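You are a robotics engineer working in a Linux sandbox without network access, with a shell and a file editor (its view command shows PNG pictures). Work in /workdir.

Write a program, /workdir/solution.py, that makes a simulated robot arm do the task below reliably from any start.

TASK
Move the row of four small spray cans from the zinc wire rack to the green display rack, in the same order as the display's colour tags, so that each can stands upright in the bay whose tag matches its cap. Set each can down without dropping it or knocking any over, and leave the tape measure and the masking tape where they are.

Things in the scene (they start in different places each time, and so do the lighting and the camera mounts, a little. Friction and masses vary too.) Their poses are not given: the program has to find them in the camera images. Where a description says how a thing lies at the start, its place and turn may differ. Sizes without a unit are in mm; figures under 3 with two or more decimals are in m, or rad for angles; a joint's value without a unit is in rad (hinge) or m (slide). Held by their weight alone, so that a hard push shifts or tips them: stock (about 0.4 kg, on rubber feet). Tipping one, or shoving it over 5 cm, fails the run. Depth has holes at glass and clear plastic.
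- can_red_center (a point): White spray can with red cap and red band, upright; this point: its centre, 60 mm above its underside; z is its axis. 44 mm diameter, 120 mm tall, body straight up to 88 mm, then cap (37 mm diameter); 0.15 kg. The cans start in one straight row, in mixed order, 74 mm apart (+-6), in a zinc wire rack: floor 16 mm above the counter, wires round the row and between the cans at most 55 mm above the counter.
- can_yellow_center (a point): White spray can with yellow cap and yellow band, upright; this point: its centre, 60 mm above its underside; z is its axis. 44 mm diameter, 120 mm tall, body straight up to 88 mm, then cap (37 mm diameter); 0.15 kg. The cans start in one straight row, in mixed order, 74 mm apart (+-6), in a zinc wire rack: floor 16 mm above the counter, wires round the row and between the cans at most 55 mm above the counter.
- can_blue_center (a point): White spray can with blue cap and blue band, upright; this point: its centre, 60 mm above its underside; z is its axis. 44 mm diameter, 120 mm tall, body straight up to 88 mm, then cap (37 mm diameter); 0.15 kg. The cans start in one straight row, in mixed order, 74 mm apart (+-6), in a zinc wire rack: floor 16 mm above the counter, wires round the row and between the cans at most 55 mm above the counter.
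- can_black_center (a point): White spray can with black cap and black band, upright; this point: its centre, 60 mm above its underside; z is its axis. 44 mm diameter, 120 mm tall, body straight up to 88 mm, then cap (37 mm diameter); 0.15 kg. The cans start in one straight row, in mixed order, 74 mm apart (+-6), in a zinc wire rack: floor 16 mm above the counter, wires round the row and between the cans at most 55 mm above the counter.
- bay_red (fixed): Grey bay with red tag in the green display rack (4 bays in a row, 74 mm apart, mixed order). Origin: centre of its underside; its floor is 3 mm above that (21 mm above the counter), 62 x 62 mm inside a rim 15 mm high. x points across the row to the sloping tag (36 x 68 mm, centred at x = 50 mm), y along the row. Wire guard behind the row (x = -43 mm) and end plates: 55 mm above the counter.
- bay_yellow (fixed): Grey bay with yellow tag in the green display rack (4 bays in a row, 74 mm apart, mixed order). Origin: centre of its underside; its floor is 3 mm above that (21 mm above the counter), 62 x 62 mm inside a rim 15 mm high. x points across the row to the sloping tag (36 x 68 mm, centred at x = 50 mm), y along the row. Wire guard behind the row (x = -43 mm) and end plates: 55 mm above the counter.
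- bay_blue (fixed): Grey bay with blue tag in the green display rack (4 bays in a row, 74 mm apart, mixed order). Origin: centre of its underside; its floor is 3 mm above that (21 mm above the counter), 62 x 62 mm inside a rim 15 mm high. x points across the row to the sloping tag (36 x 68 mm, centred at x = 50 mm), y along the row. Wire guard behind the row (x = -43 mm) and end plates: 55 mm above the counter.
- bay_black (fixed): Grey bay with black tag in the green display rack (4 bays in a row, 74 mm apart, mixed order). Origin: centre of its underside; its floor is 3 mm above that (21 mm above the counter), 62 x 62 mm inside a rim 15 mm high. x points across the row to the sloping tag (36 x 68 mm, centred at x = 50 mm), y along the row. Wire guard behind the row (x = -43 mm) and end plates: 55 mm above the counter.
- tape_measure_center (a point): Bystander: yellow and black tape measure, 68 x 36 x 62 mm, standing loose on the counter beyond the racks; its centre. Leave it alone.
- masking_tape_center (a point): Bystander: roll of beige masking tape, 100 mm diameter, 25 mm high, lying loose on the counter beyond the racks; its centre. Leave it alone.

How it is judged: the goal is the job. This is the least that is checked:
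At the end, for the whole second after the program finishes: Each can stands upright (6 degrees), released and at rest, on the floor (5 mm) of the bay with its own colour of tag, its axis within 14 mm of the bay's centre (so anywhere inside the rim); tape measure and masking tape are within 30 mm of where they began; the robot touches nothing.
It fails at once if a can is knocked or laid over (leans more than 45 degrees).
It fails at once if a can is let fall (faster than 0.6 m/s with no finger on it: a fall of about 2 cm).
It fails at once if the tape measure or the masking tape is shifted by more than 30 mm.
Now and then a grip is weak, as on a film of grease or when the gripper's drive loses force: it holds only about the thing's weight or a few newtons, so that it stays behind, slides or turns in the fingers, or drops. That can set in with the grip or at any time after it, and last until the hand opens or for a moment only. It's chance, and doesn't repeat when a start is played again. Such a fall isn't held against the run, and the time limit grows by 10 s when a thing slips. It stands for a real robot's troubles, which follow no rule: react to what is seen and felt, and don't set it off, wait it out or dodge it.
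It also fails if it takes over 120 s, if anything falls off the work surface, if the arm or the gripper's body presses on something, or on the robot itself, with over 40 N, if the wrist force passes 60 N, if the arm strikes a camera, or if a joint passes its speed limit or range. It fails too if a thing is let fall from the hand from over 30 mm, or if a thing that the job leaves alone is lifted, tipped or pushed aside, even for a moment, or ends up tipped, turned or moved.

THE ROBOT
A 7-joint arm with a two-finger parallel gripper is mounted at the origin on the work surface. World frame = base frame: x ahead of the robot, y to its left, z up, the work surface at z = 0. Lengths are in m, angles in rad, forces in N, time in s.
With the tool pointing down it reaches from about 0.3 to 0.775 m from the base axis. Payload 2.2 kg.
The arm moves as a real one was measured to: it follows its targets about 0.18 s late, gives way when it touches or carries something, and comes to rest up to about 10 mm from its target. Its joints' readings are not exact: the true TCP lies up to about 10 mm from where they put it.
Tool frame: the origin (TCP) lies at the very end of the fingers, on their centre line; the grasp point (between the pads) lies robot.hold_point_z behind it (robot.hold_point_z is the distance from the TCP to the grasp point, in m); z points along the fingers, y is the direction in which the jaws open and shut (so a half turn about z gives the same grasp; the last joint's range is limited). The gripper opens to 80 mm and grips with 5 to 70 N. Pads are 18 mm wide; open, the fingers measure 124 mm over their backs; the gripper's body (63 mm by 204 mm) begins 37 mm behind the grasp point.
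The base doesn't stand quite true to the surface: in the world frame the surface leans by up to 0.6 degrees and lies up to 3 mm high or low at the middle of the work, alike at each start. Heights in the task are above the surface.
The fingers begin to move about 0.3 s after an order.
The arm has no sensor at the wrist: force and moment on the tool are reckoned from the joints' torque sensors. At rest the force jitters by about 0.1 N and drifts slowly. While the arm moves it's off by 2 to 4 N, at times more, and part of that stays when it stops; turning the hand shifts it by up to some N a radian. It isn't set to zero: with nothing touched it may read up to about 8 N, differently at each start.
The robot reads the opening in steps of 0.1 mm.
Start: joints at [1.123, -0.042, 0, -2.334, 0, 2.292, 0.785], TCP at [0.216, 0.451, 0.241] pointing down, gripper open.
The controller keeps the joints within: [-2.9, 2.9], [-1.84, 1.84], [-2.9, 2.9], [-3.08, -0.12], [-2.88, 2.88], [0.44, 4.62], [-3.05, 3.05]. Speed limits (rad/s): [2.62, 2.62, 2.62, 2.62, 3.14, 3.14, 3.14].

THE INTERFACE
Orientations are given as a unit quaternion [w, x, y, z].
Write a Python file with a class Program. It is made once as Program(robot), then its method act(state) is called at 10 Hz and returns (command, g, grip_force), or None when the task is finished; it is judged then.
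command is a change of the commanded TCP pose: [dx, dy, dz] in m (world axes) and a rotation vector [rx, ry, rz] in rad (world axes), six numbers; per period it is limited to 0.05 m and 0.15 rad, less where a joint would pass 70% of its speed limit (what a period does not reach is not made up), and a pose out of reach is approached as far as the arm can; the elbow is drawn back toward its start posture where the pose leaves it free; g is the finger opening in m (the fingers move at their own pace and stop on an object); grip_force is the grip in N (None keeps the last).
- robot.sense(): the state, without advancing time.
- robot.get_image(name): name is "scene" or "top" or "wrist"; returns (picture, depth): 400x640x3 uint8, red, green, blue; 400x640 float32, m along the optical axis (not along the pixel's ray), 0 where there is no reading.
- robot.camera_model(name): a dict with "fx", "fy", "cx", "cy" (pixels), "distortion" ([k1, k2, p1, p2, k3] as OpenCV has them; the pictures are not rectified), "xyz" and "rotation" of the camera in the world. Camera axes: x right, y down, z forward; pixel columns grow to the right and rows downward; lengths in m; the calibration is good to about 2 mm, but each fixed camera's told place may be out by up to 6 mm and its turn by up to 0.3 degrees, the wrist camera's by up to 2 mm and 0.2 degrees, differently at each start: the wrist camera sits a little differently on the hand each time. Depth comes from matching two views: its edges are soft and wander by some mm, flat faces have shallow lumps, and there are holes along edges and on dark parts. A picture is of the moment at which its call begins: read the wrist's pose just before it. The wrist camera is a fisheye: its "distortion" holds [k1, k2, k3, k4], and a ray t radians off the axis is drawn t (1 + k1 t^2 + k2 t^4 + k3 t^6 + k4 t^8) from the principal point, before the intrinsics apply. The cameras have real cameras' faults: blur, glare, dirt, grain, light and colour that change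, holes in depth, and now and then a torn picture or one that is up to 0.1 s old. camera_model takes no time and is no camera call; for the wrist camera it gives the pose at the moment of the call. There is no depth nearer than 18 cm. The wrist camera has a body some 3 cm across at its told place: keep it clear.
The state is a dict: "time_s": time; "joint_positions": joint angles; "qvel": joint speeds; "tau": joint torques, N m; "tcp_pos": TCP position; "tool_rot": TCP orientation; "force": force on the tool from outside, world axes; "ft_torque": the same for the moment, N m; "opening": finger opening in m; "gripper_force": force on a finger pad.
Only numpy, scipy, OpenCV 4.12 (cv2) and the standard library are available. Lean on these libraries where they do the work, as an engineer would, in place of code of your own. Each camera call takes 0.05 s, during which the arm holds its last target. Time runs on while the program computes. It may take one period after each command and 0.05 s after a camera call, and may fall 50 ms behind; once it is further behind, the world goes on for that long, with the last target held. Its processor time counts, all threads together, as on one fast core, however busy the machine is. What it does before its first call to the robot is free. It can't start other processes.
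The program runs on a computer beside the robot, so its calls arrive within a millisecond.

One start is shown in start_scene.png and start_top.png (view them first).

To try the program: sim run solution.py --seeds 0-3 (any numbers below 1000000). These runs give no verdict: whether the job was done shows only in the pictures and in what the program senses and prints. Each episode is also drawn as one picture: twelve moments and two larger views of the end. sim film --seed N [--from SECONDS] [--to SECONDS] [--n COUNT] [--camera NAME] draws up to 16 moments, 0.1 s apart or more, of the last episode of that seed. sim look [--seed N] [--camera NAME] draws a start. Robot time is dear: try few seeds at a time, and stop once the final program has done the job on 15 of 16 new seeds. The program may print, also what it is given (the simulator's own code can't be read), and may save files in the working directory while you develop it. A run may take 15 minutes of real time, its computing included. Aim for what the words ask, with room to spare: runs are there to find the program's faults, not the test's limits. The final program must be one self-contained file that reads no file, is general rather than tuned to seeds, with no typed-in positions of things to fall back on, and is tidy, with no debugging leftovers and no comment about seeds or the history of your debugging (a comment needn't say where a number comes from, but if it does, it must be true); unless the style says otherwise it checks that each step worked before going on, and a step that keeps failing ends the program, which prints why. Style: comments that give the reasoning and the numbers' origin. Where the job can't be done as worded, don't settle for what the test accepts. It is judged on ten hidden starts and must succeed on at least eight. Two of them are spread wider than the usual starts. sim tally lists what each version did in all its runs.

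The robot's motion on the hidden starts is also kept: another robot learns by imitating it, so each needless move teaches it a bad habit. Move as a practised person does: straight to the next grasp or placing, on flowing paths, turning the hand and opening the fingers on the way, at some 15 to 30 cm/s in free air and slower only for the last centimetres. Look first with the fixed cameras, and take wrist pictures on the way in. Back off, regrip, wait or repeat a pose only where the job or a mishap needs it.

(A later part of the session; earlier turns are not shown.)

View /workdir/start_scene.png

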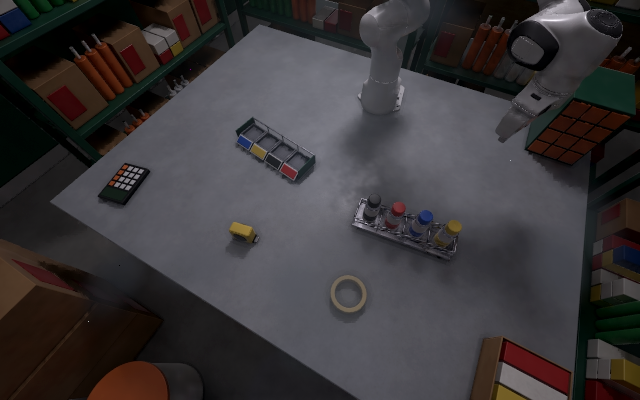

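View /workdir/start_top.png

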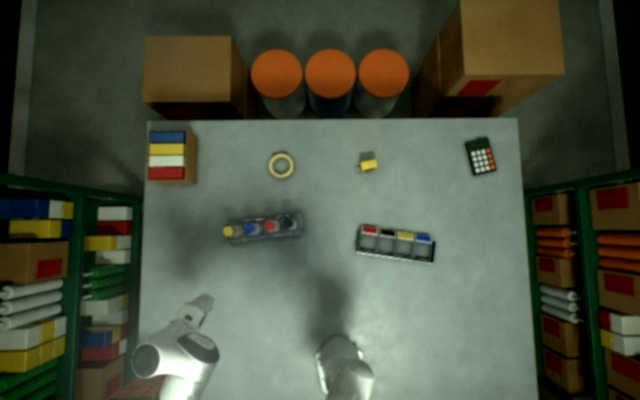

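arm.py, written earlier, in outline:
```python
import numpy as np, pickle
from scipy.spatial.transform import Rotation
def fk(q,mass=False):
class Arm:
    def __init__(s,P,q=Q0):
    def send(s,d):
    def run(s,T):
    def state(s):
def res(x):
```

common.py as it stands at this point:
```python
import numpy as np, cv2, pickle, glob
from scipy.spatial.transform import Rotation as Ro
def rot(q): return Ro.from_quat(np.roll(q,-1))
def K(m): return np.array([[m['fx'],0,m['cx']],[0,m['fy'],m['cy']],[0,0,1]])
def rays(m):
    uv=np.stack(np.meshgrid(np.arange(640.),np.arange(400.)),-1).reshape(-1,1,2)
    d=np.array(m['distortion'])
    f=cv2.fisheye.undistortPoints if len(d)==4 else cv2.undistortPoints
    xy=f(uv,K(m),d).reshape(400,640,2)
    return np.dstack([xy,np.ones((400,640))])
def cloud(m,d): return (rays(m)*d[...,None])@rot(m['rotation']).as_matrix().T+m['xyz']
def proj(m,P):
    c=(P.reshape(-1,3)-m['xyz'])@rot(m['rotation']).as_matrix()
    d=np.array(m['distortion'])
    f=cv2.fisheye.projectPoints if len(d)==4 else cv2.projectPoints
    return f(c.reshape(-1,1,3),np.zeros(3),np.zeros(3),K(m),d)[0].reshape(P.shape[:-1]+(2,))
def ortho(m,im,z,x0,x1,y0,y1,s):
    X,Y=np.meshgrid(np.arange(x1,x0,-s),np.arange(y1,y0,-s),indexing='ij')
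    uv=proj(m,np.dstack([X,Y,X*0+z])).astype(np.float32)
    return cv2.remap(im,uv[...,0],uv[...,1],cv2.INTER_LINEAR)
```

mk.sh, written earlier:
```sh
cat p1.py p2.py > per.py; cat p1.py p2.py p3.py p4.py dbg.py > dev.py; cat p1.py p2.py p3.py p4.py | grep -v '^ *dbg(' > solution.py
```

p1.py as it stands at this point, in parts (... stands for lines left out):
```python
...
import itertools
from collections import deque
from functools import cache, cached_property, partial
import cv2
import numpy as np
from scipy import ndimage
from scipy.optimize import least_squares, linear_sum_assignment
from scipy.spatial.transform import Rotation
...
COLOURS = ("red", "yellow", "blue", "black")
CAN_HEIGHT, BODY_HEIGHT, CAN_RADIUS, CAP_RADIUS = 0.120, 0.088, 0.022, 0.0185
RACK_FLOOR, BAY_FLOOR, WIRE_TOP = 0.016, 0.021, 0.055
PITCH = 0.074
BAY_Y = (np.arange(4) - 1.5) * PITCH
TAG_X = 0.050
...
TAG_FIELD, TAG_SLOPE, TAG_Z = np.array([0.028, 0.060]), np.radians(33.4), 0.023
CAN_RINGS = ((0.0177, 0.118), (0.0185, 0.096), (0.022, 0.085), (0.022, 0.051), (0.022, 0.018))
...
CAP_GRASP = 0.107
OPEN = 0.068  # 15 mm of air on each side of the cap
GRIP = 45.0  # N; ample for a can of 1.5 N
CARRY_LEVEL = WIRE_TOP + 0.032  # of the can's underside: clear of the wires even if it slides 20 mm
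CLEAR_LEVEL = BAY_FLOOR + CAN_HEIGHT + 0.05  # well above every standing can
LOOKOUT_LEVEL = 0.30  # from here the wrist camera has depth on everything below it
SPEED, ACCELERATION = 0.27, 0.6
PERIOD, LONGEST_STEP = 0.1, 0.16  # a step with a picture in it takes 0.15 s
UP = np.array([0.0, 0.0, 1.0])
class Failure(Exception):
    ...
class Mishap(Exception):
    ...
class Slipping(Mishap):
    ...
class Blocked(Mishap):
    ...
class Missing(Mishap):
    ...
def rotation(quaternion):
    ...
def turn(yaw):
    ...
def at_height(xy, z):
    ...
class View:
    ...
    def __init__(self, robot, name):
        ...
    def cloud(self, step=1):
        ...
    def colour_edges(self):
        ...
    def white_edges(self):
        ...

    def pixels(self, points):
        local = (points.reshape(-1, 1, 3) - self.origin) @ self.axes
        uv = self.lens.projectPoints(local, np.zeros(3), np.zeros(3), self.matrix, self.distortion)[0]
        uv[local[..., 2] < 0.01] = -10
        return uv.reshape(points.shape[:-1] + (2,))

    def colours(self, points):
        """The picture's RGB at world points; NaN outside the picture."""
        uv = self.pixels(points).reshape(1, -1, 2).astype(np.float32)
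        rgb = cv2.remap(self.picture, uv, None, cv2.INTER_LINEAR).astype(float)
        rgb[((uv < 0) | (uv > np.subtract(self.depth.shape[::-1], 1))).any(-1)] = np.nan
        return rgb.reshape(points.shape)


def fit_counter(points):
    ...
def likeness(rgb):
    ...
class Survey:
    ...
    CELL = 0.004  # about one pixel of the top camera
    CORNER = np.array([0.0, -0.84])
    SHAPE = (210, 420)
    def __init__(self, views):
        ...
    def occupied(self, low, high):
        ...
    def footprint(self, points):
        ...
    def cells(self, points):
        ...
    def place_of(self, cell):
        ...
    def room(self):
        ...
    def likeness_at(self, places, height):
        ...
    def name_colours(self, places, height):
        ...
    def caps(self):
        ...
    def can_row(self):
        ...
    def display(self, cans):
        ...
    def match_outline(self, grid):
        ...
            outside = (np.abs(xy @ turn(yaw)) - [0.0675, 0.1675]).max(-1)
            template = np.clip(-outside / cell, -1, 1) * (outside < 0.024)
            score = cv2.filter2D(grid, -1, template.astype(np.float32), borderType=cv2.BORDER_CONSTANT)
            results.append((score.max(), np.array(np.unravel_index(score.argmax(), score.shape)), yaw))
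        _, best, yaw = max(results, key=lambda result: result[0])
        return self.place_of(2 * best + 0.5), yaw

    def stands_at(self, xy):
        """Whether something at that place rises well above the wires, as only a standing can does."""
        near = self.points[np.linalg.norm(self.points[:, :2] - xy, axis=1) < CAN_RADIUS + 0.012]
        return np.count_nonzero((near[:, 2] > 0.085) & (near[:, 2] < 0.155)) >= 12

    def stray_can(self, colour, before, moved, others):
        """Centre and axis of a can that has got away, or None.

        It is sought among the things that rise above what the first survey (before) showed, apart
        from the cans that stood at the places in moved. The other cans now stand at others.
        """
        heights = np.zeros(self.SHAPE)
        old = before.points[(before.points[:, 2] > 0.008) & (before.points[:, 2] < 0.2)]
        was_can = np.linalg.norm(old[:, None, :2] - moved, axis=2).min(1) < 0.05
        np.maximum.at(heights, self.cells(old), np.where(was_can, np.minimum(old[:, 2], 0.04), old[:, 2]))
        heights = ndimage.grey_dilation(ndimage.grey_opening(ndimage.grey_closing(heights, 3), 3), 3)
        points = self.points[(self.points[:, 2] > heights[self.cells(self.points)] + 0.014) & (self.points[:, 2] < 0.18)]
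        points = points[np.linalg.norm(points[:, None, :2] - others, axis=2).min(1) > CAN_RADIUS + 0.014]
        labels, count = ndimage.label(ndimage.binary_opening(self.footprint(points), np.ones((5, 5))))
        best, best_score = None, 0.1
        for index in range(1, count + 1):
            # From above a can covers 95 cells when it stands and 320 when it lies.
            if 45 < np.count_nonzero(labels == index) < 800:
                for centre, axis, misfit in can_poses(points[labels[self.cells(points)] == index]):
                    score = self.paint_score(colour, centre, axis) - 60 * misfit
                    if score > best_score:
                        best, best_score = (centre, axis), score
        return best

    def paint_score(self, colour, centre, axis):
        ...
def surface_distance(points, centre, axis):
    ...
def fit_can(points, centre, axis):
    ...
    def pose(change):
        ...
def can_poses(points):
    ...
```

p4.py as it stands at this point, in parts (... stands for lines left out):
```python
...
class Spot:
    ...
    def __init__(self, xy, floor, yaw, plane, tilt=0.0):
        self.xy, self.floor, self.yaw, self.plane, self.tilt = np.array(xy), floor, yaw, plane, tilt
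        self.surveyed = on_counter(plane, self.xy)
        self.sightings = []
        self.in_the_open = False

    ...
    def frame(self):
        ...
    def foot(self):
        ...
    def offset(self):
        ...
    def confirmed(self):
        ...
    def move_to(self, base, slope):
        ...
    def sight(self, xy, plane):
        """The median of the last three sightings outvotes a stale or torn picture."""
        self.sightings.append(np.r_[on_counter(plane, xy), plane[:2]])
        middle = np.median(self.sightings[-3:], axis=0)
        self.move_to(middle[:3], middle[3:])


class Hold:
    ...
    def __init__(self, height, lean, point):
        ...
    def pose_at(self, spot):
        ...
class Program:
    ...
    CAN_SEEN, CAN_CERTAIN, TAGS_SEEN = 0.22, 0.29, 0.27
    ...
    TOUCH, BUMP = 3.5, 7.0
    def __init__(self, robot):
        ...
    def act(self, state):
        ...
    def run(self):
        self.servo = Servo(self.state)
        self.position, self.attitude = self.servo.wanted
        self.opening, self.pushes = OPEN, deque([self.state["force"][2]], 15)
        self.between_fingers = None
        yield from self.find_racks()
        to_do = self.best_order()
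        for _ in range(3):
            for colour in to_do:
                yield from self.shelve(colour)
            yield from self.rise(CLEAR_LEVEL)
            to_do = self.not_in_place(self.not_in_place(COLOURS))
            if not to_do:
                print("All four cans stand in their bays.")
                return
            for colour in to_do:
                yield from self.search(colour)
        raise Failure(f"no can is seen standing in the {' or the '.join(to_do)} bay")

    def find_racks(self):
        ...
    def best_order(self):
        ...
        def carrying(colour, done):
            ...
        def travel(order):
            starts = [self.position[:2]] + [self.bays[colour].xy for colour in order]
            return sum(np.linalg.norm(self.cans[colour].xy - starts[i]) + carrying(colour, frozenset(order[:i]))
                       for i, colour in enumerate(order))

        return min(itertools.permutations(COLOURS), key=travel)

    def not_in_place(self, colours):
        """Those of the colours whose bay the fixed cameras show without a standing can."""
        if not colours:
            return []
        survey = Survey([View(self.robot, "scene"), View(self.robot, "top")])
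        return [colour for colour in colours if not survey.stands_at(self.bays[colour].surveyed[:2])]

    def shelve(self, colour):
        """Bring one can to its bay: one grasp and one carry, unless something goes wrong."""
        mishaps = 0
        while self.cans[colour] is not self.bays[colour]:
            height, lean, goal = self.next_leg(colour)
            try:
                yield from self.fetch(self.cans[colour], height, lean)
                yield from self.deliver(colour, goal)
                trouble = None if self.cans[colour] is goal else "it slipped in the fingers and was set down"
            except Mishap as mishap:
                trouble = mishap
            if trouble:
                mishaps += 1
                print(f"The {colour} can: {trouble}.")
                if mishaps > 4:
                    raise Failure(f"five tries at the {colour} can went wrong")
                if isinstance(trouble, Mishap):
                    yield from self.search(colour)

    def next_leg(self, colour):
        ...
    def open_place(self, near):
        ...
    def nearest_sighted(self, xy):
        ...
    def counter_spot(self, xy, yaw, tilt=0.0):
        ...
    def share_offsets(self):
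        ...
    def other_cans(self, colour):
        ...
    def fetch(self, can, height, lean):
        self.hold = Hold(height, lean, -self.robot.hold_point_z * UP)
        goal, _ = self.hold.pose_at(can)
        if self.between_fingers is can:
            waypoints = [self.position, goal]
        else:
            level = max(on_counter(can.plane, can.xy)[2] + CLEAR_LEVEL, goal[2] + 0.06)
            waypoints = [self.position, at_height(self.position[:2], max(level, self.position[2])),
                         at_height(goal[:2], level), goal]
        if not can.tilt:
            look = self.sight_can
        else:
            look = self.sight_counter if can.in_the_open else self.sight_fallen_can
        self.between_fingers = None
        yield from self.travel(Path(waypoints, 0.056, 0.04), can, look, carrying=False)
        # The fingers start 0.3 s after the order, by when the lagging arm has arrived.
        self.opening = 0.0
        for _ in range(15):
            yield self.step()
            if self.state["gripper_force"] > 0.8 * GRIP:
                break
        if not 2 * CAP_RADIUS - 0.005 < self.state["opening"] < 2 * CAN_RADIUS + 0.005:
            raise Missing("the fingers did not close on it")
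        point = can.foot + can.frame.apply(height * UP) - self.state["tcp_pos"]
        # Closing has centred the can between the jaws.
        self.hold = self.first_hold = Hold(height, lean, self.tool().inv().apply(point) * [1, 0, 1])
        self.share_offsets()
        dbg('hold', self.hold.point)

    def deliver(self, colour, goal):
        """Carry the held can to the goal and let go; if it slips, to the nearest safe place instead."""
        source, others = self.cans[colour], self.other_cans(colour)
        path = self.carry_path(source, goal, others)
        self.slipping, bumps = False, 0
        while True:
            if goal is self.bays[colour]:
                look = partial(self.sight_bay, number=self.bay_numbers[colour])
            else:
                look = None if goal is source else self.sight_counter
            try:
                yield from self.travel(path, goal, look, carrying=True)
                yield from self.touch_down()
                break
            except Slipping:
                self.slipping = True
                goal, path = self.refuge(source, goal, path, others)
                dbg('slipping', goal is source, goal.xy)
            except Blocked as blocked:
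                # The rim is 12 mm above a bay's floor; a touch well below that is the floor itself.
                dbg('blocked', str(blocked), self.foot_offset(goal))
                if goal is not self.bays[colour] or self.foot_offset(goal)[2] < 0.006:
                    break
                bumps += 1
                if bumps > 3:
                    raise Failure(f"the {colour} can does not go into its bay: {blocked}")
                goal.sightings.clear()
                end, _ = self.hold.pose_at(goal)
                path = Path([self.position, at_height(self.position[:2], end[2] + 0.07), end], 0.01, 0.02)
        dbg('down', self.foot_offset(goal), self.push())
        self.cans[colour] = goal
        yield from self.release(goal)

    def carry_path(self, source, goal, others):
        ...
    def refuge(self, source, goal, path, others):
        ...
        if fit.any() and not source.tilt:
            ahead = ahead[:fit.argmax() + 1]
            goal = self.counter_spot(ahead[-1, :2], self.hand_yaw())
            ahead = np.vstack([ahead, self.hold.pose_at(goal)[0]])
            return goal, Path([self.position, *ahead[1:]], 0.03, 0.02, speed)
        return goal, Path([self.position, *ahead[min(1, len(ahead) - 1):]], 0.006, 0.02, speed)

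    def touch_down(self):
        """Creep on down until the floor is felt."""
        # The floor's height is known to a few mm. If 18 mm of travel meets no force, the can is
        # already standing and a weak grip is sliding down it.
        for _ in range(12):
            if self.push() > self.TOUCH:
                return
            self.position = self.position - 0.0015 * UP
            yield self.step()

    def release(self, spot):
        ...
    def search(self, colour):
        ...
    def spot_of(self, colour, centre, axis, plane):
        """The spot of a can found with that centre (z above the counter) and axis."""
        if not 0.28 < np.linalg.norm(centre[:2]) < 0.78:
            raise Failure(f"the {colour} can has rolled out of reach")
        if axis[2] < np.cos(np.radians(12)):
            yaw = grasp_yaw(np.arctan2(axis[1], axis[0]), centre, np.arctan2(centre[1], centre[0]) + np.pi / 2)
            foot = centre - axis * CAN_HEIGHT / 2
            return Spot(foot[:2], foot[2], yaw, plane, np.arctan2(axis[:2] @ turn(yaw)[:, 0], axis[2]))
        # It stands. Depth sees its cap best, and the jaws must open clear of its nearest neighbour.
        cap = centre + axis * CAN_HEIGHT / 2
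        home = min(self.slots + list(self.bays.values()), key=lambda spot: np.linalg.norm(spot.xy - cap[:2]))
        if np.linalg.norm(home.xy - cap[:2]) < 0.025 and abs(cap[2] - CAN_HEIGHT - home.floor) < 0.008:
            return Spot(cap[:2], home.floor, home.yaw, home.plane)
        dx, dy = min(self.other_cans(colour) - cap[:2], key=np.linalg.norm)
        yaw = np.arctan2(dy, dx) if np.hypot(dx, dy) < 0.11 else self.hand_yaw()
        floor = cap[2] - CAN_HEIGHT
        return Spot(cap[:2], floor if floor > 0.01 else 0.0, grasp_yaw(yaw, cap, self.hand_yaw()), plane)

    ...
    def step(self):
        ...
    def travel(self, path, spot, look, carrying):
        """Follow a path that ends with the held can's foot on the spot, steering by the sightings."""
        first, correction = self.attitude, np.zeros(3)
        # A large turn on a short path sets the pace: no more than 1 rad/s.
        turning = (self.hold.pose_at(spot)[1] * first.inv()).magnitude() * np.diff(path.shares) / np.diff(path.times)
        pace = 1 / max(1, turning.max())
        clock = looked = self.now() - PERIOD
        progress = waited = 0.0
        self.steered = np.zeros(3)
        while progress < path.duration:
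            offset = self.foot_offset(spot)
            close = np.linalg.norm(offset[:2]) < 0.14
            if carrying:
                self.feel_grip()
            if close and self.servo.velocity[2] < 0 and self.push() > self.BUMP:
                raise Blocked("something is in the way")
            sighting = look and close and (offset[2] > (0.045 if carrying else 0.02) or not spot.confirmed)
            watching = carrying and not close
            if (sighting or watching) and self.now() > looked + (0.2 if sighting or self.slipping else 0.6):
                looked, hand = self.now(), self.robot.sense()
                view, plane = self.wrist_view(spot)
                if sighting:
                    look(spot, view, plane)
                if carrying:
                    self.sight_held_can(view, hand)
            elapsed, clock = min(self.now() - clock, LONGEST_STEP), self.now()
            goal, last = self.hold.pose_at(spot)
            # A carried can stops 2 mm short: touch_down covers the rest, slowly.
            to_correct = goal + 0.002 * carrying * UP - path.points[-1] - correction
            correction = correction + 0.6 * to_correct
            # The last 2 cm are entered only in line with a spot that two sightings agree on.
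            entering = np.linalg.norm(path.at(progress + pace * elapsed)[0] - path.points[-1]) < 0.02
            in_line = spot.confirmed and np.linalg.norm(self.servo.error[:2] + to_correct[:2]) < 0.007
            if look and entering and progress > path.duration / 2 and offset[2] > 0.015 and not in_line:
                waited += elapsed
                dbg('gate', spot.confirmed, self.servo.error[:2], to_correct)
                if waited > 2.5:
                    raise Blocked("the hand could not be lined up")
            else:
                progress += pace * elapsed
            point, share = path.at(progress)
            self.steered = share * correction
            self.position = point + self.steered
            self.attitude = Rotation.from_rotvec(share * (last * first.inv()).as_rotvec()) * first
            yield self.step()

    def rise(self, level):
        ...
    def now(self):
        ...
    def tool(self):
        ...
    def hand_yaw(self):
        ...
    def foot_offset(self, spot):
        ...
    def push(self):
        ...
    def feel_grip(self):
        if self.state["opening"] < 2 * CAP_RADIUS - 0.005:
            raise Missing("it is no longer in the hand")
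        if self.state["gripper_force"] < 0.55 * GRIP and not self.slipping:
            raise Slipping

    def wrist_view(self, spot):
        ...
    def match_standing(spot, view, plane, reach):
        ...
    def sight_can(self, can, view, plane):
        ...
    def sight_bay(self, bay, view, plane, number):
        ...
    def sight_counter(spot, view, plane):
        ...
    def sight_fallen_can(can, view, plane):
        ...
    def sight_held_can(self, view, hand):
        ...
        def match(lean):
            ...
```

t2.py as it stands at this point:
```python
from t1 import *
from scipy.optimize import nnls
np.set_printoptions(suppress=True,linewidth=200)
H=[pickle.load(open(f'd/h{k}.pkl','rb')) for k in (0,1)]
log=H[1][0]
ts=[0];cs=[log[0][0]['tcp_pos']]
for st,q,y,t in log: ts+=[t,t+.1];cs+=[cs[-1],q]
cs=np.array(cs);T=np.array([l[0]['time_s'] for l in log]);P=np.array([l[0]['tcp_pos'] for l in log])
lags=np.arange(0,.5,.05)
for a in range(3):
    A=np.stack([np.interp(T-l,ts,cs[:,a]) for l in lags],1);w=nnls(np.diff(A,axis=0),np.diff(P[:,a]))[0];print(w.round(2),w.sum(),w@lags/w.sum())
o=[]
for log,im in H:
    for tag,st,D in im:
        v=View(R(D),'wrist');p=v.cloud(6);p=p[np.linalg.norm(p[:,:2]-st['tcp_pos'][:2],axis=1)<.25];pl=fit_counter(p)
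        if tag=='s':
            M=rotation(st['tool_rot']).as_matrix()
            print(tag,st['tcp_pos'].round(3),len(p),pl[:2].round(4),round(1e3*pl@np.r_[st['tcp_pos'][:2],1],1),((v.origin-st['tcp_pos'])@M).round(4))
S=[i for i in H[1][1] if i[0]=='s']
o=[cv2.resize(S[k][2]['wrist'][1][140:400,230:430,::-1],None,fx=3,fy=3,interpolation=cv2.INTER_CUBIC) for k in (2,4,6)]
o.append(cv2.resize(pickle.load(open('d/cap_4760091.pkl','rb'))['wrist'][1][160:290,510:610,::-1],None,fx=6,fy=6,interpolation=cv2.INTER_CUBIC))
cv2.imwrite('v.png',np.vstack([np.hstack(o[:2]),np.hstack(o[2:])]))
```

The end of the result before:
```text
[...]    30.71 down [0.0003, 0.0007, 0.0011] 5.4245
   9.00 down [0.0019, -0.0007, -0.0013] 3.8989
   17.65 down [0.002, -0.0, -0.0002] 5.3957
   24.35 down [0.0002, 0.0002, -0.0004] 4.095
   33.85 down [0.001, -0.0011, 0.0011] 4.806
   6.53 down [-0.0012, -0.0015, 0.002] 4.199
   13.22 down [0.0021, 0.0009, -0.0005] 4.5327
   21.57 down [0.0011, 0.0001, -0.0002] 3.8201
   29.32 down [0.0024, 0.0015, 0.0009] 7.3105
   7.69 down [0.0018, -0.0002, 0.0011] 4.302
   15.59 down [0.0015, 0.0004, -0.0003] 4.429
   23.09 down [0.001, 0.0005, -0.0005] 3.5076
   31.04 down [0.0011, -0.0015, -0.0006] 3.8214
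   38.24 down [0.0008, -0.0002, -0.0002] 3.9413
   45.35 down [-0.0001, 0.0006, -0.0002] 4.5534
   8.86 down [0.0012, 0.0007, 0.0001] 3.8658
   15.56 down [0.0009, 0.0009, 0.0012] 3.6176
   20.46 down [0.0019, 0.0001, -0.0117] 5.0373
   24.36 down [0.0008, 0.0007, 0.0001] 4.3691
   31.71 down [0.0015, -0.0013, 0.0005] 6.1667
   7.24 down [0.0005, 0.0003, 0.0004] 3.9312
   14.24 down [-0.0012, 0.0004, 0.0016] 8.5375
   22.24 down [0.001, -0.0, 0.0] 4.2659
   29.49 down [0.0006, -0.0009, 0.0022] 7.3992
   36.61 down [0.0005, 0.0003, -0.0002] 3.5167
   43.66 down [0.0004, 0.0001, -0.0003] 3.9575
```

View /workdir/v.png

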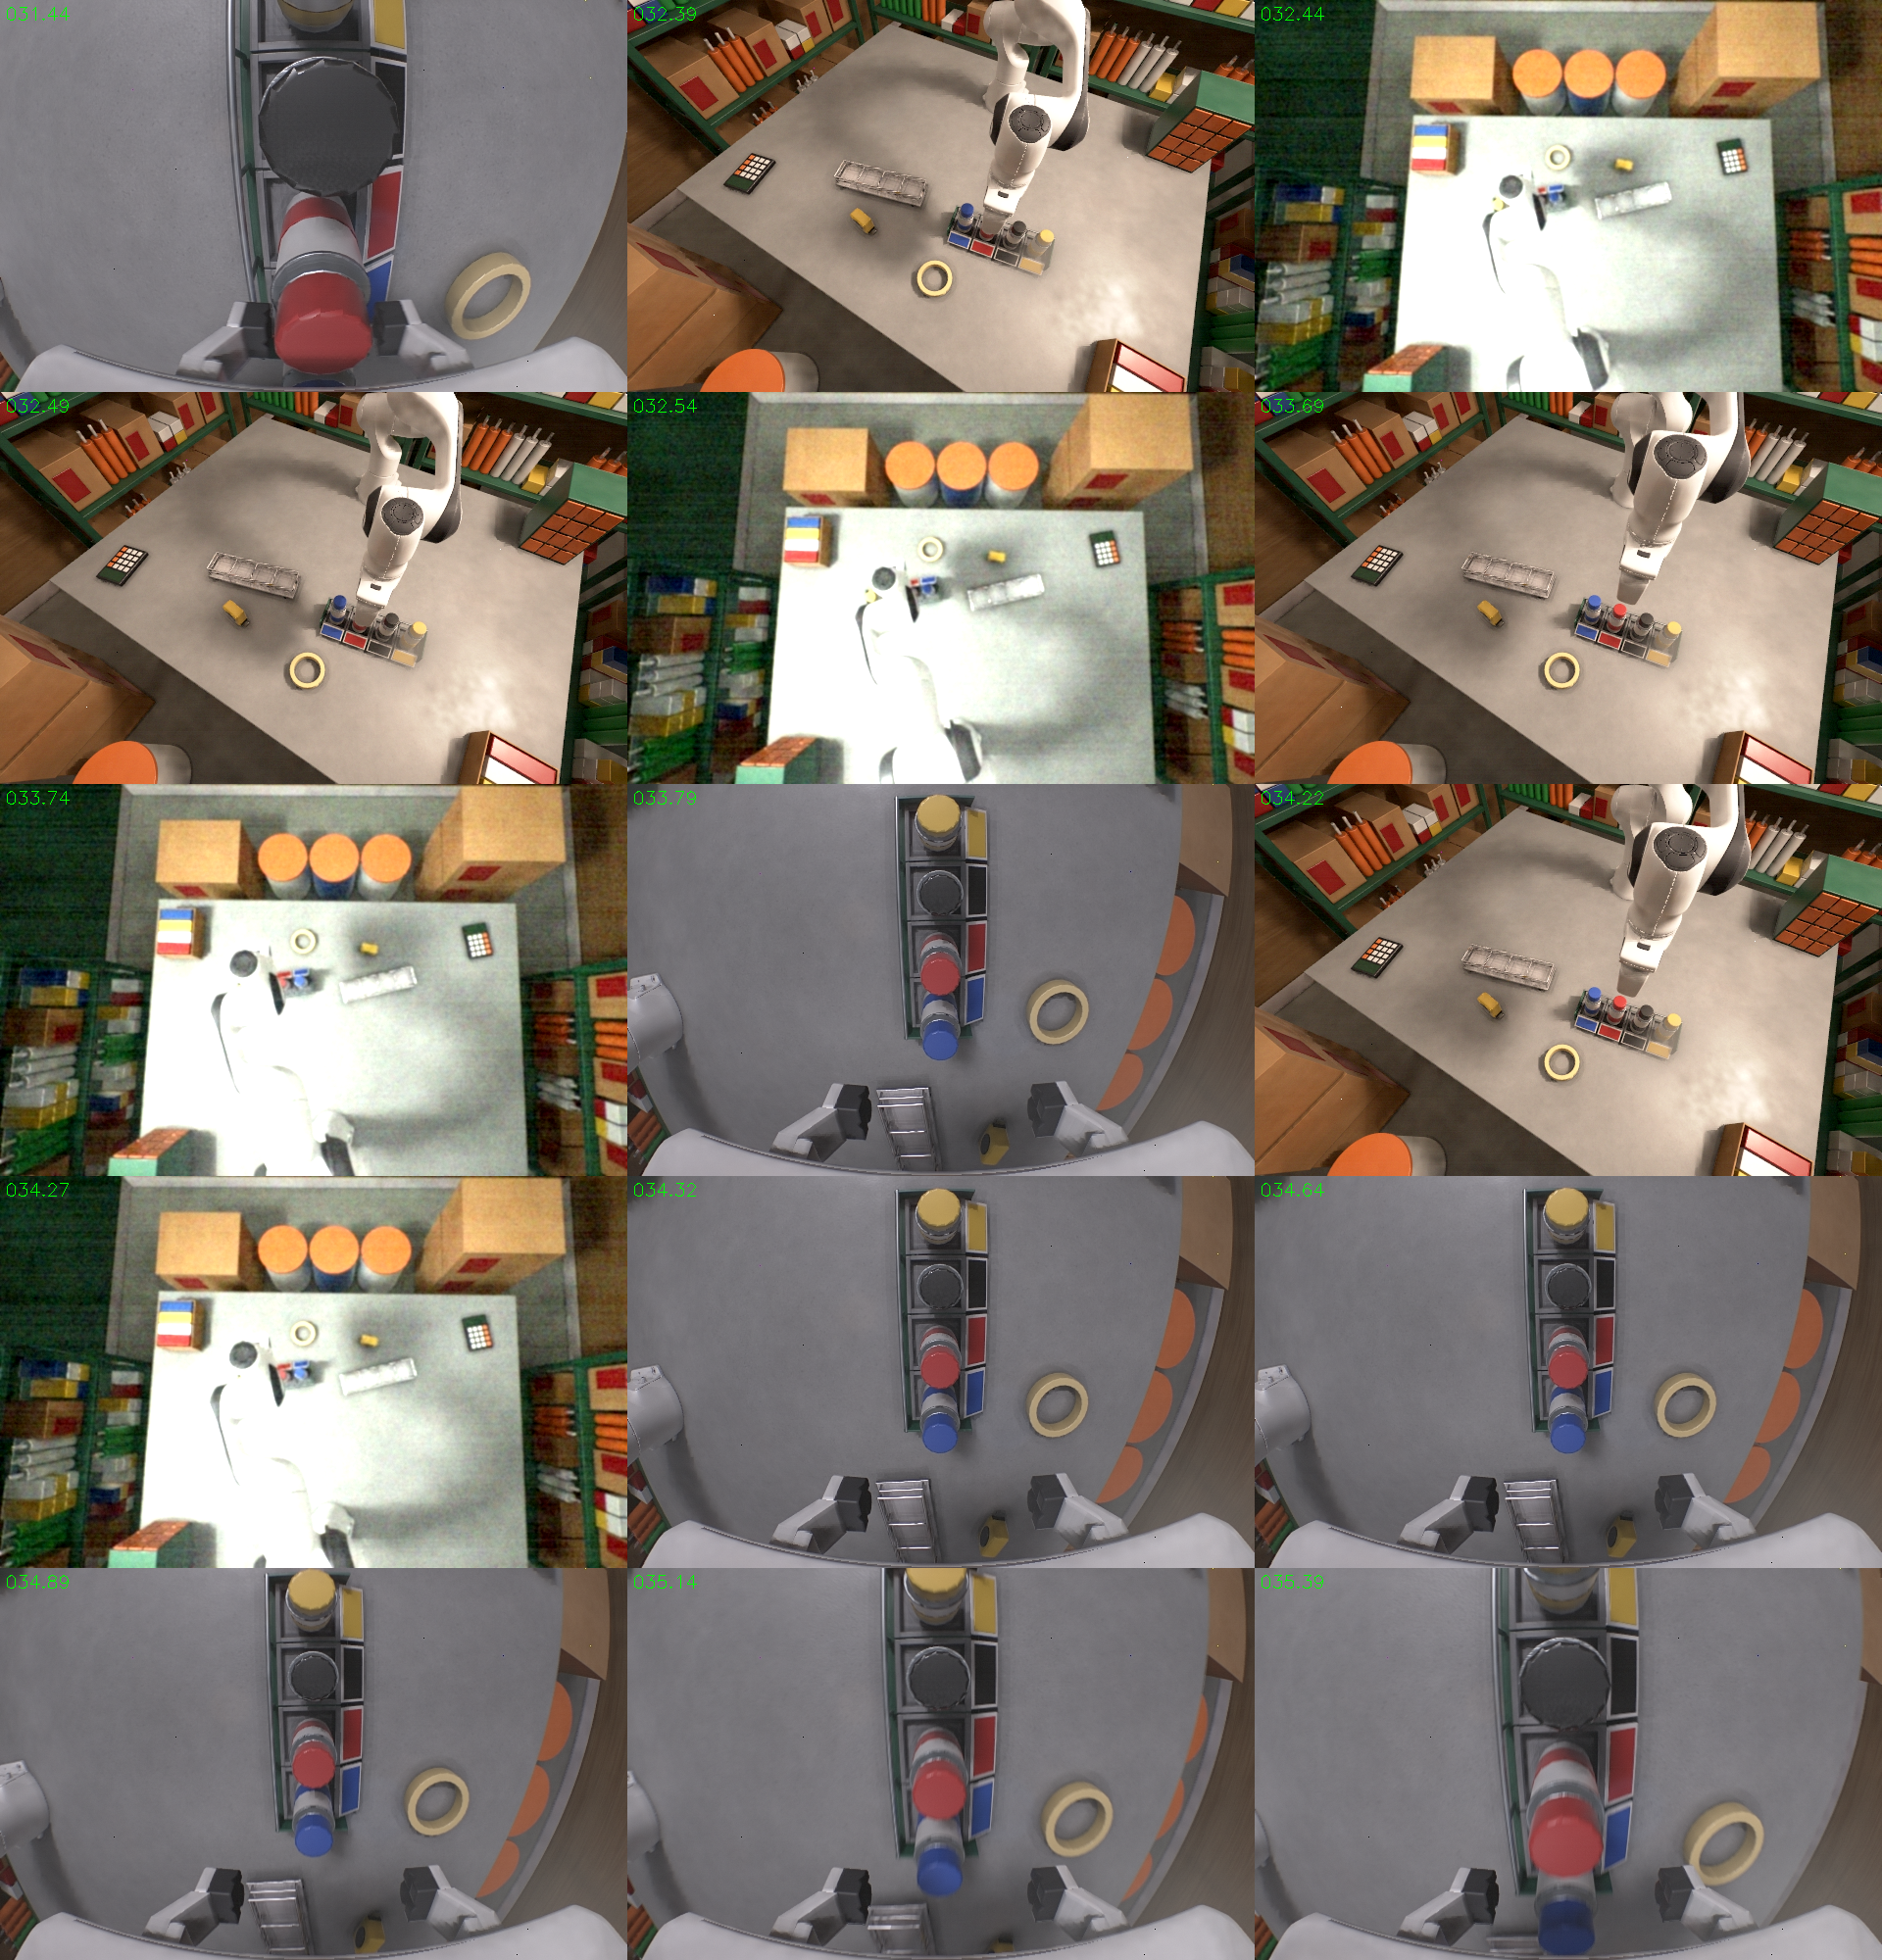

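```bash
cd /workdir; for d in 4717123 4753122 4837022 4866932 5046036; do grep '^  ' d/r$d/log | grep -v held| grep -B4 -A1 gate; echo; done; python3 - <<'E'
s=open('p1.py').read()
a=s.index("    def stands_at");b=s.index("    def stray_can")
s=s[:a]+s[b:]
s=s.replace('''    def colours(self, points):''','''    def gap_behind(self, point):
        """How far behind a point the seen surface lies: negative if it is hidden, NaN if unknown."""
        column, row = np.round(self.pixels(point)).astype(int)
        patch = self.depth[max(row - 2, 0):max(row + 3, 0), max(column - 2, 0):max(column + 3, 0)]
        if np.count_nonzero(patch) < 10:
            return np.nan
        return np.median(patch[patch > 0]) - (point - self.origin) @ self.axes[:, 2]

    def colours(self, points):''')
open('p1.py','w').write(s)
s=open('p4.py').read()
a=s.index("    def not_in_place");b=s.index("    def shelve")
s=s[:a]+'''    def empty_bays(self):
        """Each can was seen standing when let go. Name the bays that the cameras now see right through."""
        views = [View(self.robot, name) for name in ("scene", "top", "wrist")]
        empty = []
        for colour, bay in self.bays.items():
            bases = (bay.surveyed, bay.surveyed, bay.surveyed + bay.offset)
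            gaps = np.array([view.gap_behind(base + (BAY_FLOOR + CAP_GRASP) * UP) for view, base in zip(views, bases)])
            if (gaps > 0.03).any() and not (np.abs(gaps + 0.015) < 0.025).any():
                empty.append(colour)
        return empty

'''+s[b:]
s=s.replace("self.not_in_place(self.not_in_place(COLOURS))","self.empty_bays()")
s=s.replace("""            return Spot(cap[:2], home.floor""","""            if home is self.bays[colour] and axis[2] > np.cos(np.radians(4)):
                return home
            return Spot(cap[:2], home.floor""").replace("home.xy - cap[:2]) < 0.025","home.xy - cap[:2]) < 0.016")
s=s.replace("""        # The floor's height is known to a few mm. If 18 mm of travel meets no force, the can is
        # already standing and a weak grip is sliding down it.
        for _ in range(12):
            if self.push() > self.TOUCH:
""","""        # The floor's height is known to about 2 mm. With no force 5 mm past it, the can is already
        # standing and a weak grip is sliding down it.
        for _ in range(15):
            if self.push() > self.TOUCH or self.foot_offset(spot)[2] < -0.005:
""").replace("def touch_down(self)","def touch_down(self, spot)").replace("self.touch_down()","self.touch_down(goal)")
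s=s.replace("""self.state["gripper_force"] > 0.8 * GRIP:""","""self.state["gripper_force"] > 0.3 * GRIP or self.state["opening"] < CAP_RADIUS:""")
s=s.replace("close = np.linalg.norm(offset[:2]) < 0.14","close = np.linalg.norm(offset[:2]) < 0.14 and progress > 0.3 * path.duration")
s=s.replace("""self.state["gripper_force"] < 0.55 * GRIP and not self.slipping:""","""self.state["gripper_force"] < 0.6 * GRIP and not self.slipping:""")
s=s.replace("""            if carrying:
                self.feel_grip()""","""            if carrying and progress > 0:
                self.feel_grip()""")
s=s.replace('''        """The median of the last three sightings outvotes a stale or torn picture."""
        self.sightings.append(np.r_[on_counter(plane, xy), plane[:2]])
        middle = np.median(self.sightings[-3:], axis=0)
''','''        """The median of three outvotes a stale or torn picture; at first the expected place has a vote."""
        if not self.sightings:
            self.expected = np.r_[on_counter(self.plane, self.xy), self.plane[:2]]
        self.sightings.append(np.r_[on_counter(plane, xy), plane[:2]])
        middle = np.median([self.expected, *self.sightings][-3:], axis=0)
''').replace("        self.sightings = []\n","        self.expected, self.sightings = None, []\n")
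open('p4.py','w').write(s)
E
sh mk.sh
cat > mock.py <<'E'
# offline stand-in: fitted arm model + ray-cast cans composited on a recorded start
import sys,pickle,time
src=''.join(open(f'p{i}.py').read() for i in (1,2,3,4));exec(src)
from arm import Arm,fk
import common
V='-v' in sys.argv
def dbg(*a):
    if V: print('  %.1f'%A.t,*[x if isinstance(x,(str,bool,np.bool_,int)) or x is None else np.round(np.asarray(x,float),4).tolist() for x in a])
D=pickle.load(open('d/cap_4760091.pkl','rb'));RAY={n:common.rays(D[n][0]) for n in ('scene','top','wrist')}
T0=rotation(D['st']['tool_rot']);CP=T0.inv().apply(D['wrist'][0]['xyz']-D['st']['tcp_pos']);CR=T0.inv()*rotation(D['wrist'][0]['rotation'])
RGB=dict(red=(200,40,40),yellow=(220,200,60),blue=(40,70,190),black=(35,35,35))
class Rb:
    hold_point_z=.0088
    def __init__(s): s.op=.08;s.gf=0;s.F=0;s.held=None;s.g=[.08]*3
    def sense(s): return dict(A.state(),opening=s.op,gripper_force=s.gf,force=np.array([0,0,s.F]))
    def camera_model(s,n):
        if n!='wrist': return D[n][0]
        p,Rm,_=fk(A.q);return dict(D[n][0],xyz=p+Rm@CP,rotation=np.roll((Rotation.from_matrix(Rm)*CR).as_quat(),1))
    def get_image(s,n):
        m=s.camera_model(n);A.run(.05)
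        if A.t<.2: return D[n][1:]
        d=RAY[n]@rotation(m['rotation']).as_matrix().T;o=m['xyz'];t=np.where(d[...,2]<-.01,-o[2]/d[...,2],99);im=np.full((400,640,3),130,np.uint8)
        for k,(f,a) in C.items():
            w=o-f;wa=w@a;da=d@a;wp=w-wa*a;aa=(d*d).sum(-1)-da**2;b=d@wp
            for r,h0,h1,c in ((.022,0,.018,220),(.022,.018,.051,RGB[k]),(.022,.051,.085,220),(.022,.085,.088,90),(.0185,.088,.096,170),(.0185,.096,.119,RGB[k])):
                q=b*b-aa*(wp@wp-r*r);sq=np.sqrt(np.abs(q));u,v=(h0-wa)/da,(h1-wa)/da
                t0=np.maximum((-b-sq)/aa,np.minimum(u,v));t1=np.minimum((-b+sq)/aa,np.maximum(u,v));h=(q>0)&(t0<t1)&(t0>0)&(t0<t);t[h]=t0[h];im[h]=c
        t=cv2.GaussianBlur(t,(0,0),1)+np.random.normal(0,.001,t.shape);t[(t<.18)|(t>5)]=0
        return im,t.astype(np.float32)
low=lambda f,a:min(f[2]-.022*np.hypot(*a[:2]),f[2]+.12*a[2]-.0185*np.hypot(*a[:2]))
for seed in map(int,[x for x in sys.argv[1:] if x!='-v']):
    g=np.random.default_rng(seed);A=Arm(np.load('P.npy'));r=Rb();P=Program(r);C=None;drop=True;Q=[];W=[];lowest=1;n=0
    while A.t<120:
        c=P.act(r.sense())
        if c is None:break
        if C is None: C={k:(np.r_[v.xy,.016],UP) for k,v in P.cans.items()};P.sight_bay=lambda bay,view,plane,number:bay.sight(bay.surveyed[:2],plane)
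        A.send(c[0]);Q.append(A.qc);W.append(abs(A.v));r.g=r.g[1:]+[c[1]];p,Rm,_=fk(A.q);gp=p-.0088*Rm[:,2]
        lowest=min(lowest,(p+Rm@CP)[2]-.015,p[2]-.009*abs(Rm[2,0]))
        if r.held and r.g[0]>.05:
            k=r.held[0];f,a=C[k];print('   release %.1f'%A.t,k,f.round(3),'tilt %.1f'%np.degrees(np.arccos(a[2])),'low %.4f'%low(f,a)) if k==K else 0;r.held=None;r.gf=r.F=0
            C[k]=(np.r_[f[:2],fl],UP) if a[2]>.9 else (np.r_[f[:2],.022],np.r_[a[:2],0]/np.hypot(*a[:2]))
            if fl and not V:break
        if r.held:
            k,f,a=r.held;C[k]=f,a=p+Rm@f,Rm@a;n+=1
            fl=.021 if np.linalg.norm(f[:2]-P.bays[k].xy)<.02 else 0;r.F=max(0,fl-low(f,a))*3000
            if drop and n==14:
                drop=False;K=k;th=g.uniform(0,6.28);ti=np.radians([90,90,90,0,70,35][seed%6]);a=np.array([np.cos(th)*np.sin(ti),np.sin(th)*np.sin(ti),np.cos(ti)]);C[k]=np.r_[g.uniform(.36,.45),g.uniform(-.3,-.05),.022*np.sin(ti)],a;r.held=None;r.gf=0;print(seed,'drop',C[k][0].round(3),a.round(2))
        else:
            r.op+=np.clip(r.g[0]-r.op,-.01,.01)
            for k,(f,a) in C.items():
                h=(gp-f)@a;e=gp-f-h*a;w=.044 if h<.09 else .0363
                if r.g[0]==0 and 0<h<.125 and np.linalg.norm(e)<.012 and w-.011<r.op<=w:
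                    r.op=w;r.gf=45;r.held=k,Rm.T@(f-p)*[1,0,1],Rm.T@a*[1,0,1];print('   grasp h %.4f'%h,(Rm.T@e).round(4),(Rm.T@a).round(2)) if not drop else 0
    print('   t %.1f'%A.t,'lowest %.3f'%lowest,np.min(Q,0).round(2),np.max(Q,0).round(2),np.max(W).round(2))
E
for i in "0 4" "1 5" "2 6" "3 7"; do OPENBLAS_NUM_THREADS=1 python3 mock.py $i > "m_${i// /}.txt" 2>&1 & done; wait; cat m_*.txt
```

```text
   17.86 hold [0.0003, -0.0, -0.0077]
   18.81 bay [0.5063, -0.1363] 0.0055 -2.0 0.1569
   19.06 bay [0.5224, -0.1191] 0.0052 -1.2 0.199
   19.31 bay [0.5167, -0.1342] 0.0047 0.4 0.3736
   19.31 gate False [-0.0003, -0.0016] [0.0013, 0.001, -0.0012]
   19.56 bay [0.5157, -0.1341] 0.0046 0.8 0.4502

   14.17 stands [0.0009, -0.0006] 0.3528
   16.32 can [0.4831, 0.1988] 0.0074 0.2152
   16.57 can [0.4864, 0.1985] 0.0081 0.1781
   16.82 can [0.4838, 0.2007] 0.0084 0.2592
   16.82 gate False [-0.0, 0.0055] [0.0028, -0.0015, 0.0003]
   17.07 can [0.4837, 0.2013] 0.0086 0.3172
   18.12 hold [0.0004, -0.0, -0.0094]
   19.37 bay [0.4604, -0.0602] 0.0072 2.0 0.1335
   19.62 bay [0.4644, -0.0495] 0.0069 0.4 0.1984
   19.87 bay [0.4631, -0.0741] 0.0064 0.8 0.353
   20.02 gate False [0.0019, -0.0019] [0.0002, 0.0002, 0.0]
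   20.12 bay [0.4621, -0.0734] 0.0061 0.8 0.4336

   3.05 can [0.6035, -0.1866] 0.0106 0.2287
   3.30 can [0.6114, -0.209] 0.01 0.2991
   3.55 can [0.6118, -0.2119] 0.0094 0.332
   3.70 gate True [0.0006, -0.0031] [0.0019, -0.0049, 0.0]
   3.80 can [0.6116, -0.2124] 0.009 0.3572
   3.80 gate True [0.0016, -0.002] [0.0011, -0.0048, -0.0006]
   4.05 can [0.6112, -0.2125] 0.0086 0.3724
--
   28.70 hold [-0.0008, -0.0, -0.0088]
   32.15 bay [0.569, 0.3964] 0.013 -0.4 0.3652
   32.40 bay [0.5691, 0.4052] 0.0137 1.2 0.1973
   32.65 bay [0.5691, 0.3977] 0.0142 0.4 0.263
   32.65 gate False [0.0015, -0.0037] [-0.0, -0.0003, -0.0007]
   32.90 bay [0.5679, 0.398] 0.0143 0.4 0.4089

   13.62 stands [0.0006, -0.0001] 0.4628
   15.88 can [0.4916, 0.1665] 0.0055 0.1758
   16.12 can [0.4916, 0.1708] 0.0062 0.1932
   16.38 can [0.4921, 0.1722] 0.0066 0.2555
   16.38 gate False [0.001, 0.0052] [-0.0003, -0.0014, -0.0006]
   16.62 can [0.4918, 0.1723] 0.0068 0.323
--
   25.32 hold [0.0021, 0.0, -0.0099]
   27.68 bay [0.387, -0.419] 0.0046 0.8 0.2938
   27.93 bay [0.4032, -0.4202] 0.0032 0.0 0.2946
   28.18 bay [0.4031, -0.4201] 0.0025 -0.4 0.3792
   28.32 gate True [0.0038, 0.0007] [0.0034, -0.0003, -0.0004]
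   29.32 down [0.0024, 0.0015, 0.0009] 7.3105

   7.64 stands [0.0002, 0.0006] 0.4073
   9.19 can [0.5104, -0.2203] 0.0074 0.2517
   9.44 can [0.4891, -0.1946] 0.0066 0.2776
   9.69 can [0.4885, -0.1964] 0.006 0.3332
   9.69 gate True [0.0034, -0.0089] [-0.0116, 0.0127, -0.0004]
   9.94 can [0.4888, -0.1961] 0.0058 0.3146

0 drop [ 0.384 -0.29   0.022] [-0.65 -0.76  0.  ]
The black can: it is no longer in the hand.
   grasp h 0.0606 [-0.      0.0009  0.0014] [-1.   -0.01  0.  ]
   release 13.2 black [ 0.366 -0.197  0.02 ] tilt 89.3 low -0.0021
   grasp h 0.1045 [-0.0003 -0.0013  0.0005] [-0.87  0.   -0.5 ]
   release 18.4 black [ 0.292 -0.275 -0.004] tilt 0.4 low -0.0042
   grasp h 0.1078 [0.0004 0.0025 0.    ] [-0.    0.01 -1.  ]
   release 23.8 black [ 0.574 -0.164  0.019] tilt 0.4 low 0.0186
   t 23.8 lowest 0.004 [-1.63 -0.39 -0.42 -2.76 -1.23  1.63 -1.73] [ 1.12  0.53  0.99 -2.    0.78  3.03  0.74] 1.76
4 drop [ 0.406 -0.056  0.021] [ 0.88 -0.33  0.34]
The black can: it is no longer in the hand.
   grasp h 0.0576 [ 0.     -0.0004 -0.    ] [-0.94 -0.   -0.34]
   release 16.6 black [ 0.357 -0.175  0.019] tilt 89.8 low -0.0034
   grasp h 0.1052 [-0.0004 -0.0012  0.0006] [-0.87 -0.   -0.5 ]
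   release 21.7 black [ 0.284 -0.256 -0.004] tilt 0.4 low -0.0037
   grasp h 0.1078 [0.001  0.0024 0.    ] [-0.    0.01 -1.  ]
   release 26.9 black [ 0.574 -0.164  0.02 ] tilt 0.4 low 0.0196
   t 26.9 lowest 0.007 [-0.87 -0.43 -0.25 -2.84 -1.12  1.75 -2.32] [ 1.12  0.43  0.45 -2.01  1.24  2.88  0.74] 2.59
1 drop [ 0.446 -0.264  0.022] [-1.   -0.07  0.  ]
The black can: it is no longer in the hand.
   grasp h 0.0604 [-0.      0.0004  0.0011] [-1.   -0.01  0.  ]
   release 13.0 black [ 0.365 -0.192  0.019] tilt 89.7 low -0.0027
   grasp h 0.1055 [-0.0001 -0.0007  0.0002] [-0.87  0.   -0.5 ]
   release 18.4 black [ 0.294 -0.272 -0.003] tilt 0.2 low -0.0035
   grasp h 0.1080 [0.0011 0.0022 0.    ] [-0.    0.01 -1.  ]
   release 23.8 black [ 0.574 -0.164  0.019] tilt 0.5 low 0.0190
   t 23.8 lowest 0.006 [-1.49 -0.39 -0.33 -2.77 -1.19  1.67 -1.81] [ 1.12  0.48  0.82 -2.01  0.88  3.03  0.74] 1.9
5 drop [ 0.433 -0.171  0.013] [ 0.19 -0.54  0.82]
The black can: it is no longer in the hand.
   grasp h 0.1048 [-0.0007 -0.      0.0005] [-0.57 -0.   -0.82]
   release 13.6 black [ 0.284 -0.255 -0.004] tilt 0.6 low -0.0041
   grasp h 0.1077 [0.0021 0.0012 0.    ] [-0.  0. -1.]
   release 18.3 black [ 0.574 -0.164  0.018] tilt 0.3 low 0.0184
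   t 18.3 lowest 0.088 [-0.68 -0.38 -0.34 -2.82 -0.99  2.1  -1.76] [ 1.12  0.44  0.12 -2.01  0.19  2.83  0.74] 1.91
2 drop [ 0.387 -0.096  0.022] [-0.07  1.    0.  ]
The black can: it is no longer in the hand.
   grasp h 0.0590 [-0.      0.0001  0.0007] [ 1.    0.01 -0.  ]
   release 13.1 black [ 0.213 -0.336  0.018] tilt 90.4 low -0.0040
   grasp h 0.1075 [-0.0001  0.0017 -0.0001] [ 0.86 -0.   -0.5 ]
   release 18.4 black [ 0.285 -0.255 -0.001] tilt 0.3 low -0.0008
   grasp h 0.1063 [-0.0036 -0.0008  0.0001] [-0.02  0.   -1.  ]
   release 23.5 black [ 0.572 -0.163  0.018] tilt 1.1 low 0.0174
   t 23.5 lowest 0.002 [-0.65 -0.79 -2.35 -2.82 -0.25  1.82 -1.81] [ 1.55  0.76 -0.01 -1.98  1.01  3.08  0.74] 2.62
6 drop [ 0.391 -0.208  0.022] [-0.97 -0.24  0.  ]
The black can: it is no longer in the hand.
   grasp h 0.0606 [0.     0.0007 0.0012] [-1.    0.01  0.  ]
   release 12.8 black [ 0.36  -0.183  0.018] tilt 89.4 low -0.0035
   grasp h 0.1048 [-0.0002 -0.0004  0.0003] [-0.87  0.   -0.5 ]
   release 17.9 black [ 0.289 -0.264 -0.003] tilt 0.4 low -0.0027
   grasp h 0.1080 [0.0009 0.0024 0.    ] [-0.    0.01 -1.  ]
   release 23.3 black [ 0.574 -0.164  0.019] tilt 0.5 low 0.0188
   t 23.3 lowest 0.005 [-1.53 -0.42 -0.32 -2.79 -1.21  1.64 -1.82] [ 1.12  0.48  0.99 -2.01  0.88  3.05  0.74] 1.83
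3 drop [ 0.381 -0.1    0.   ] [0. 0. 1.]
The black can: it is no longer in the hand.
   grasp h 0.1065 [-0.0002 -0.0005  0.    ] [-0. -0. -1.]
   release 11.3 black [ 0.574 -0.164  0.019] tilt 0.1 low 0.0190
   t 11.3 lowest 0.096 [-0.19 -0.3  -0.3  -2.77 -0.11  2.1  -1.24] [ 1.12  0.44 -0.01 -2.    0.12  2.8   0.74] 0.94
7 drop [ 0.441 -0.106  0.022] [-0.71 -0.71  0.  ]
The black can: it is no longer in the hand.
   grasp h 0.0604 [0.     0.0006 0.0011] [-1. -0.  0.]
   release 12.8 black [ 0.356 -0.174  0.019] tilt 89.8 low -0.0031
   grasp h 0.1056 [-0.0003  0.      0.0005] [-0.87  0.   -0.5 ]
   release 18.1 black [ 0.285 -0.256 -0.003] tilt 0.3 low -0.0035
   grasp h 0.1079 [0.0003 0.0025 0.    ] [-0.    0.01 -1.  ]
   release 23.5 black [ 0.574 -0.164  0.019] tilt 0.5 low 0.0188
   t 23.5 lowest 0.006 [-1.43 -0.47 -0.35 -2.82 -1.2   1.66 -1.88] [ 1.12  0.45  0.96 -2.01  0.97  3.06  0.74] 1.94
```

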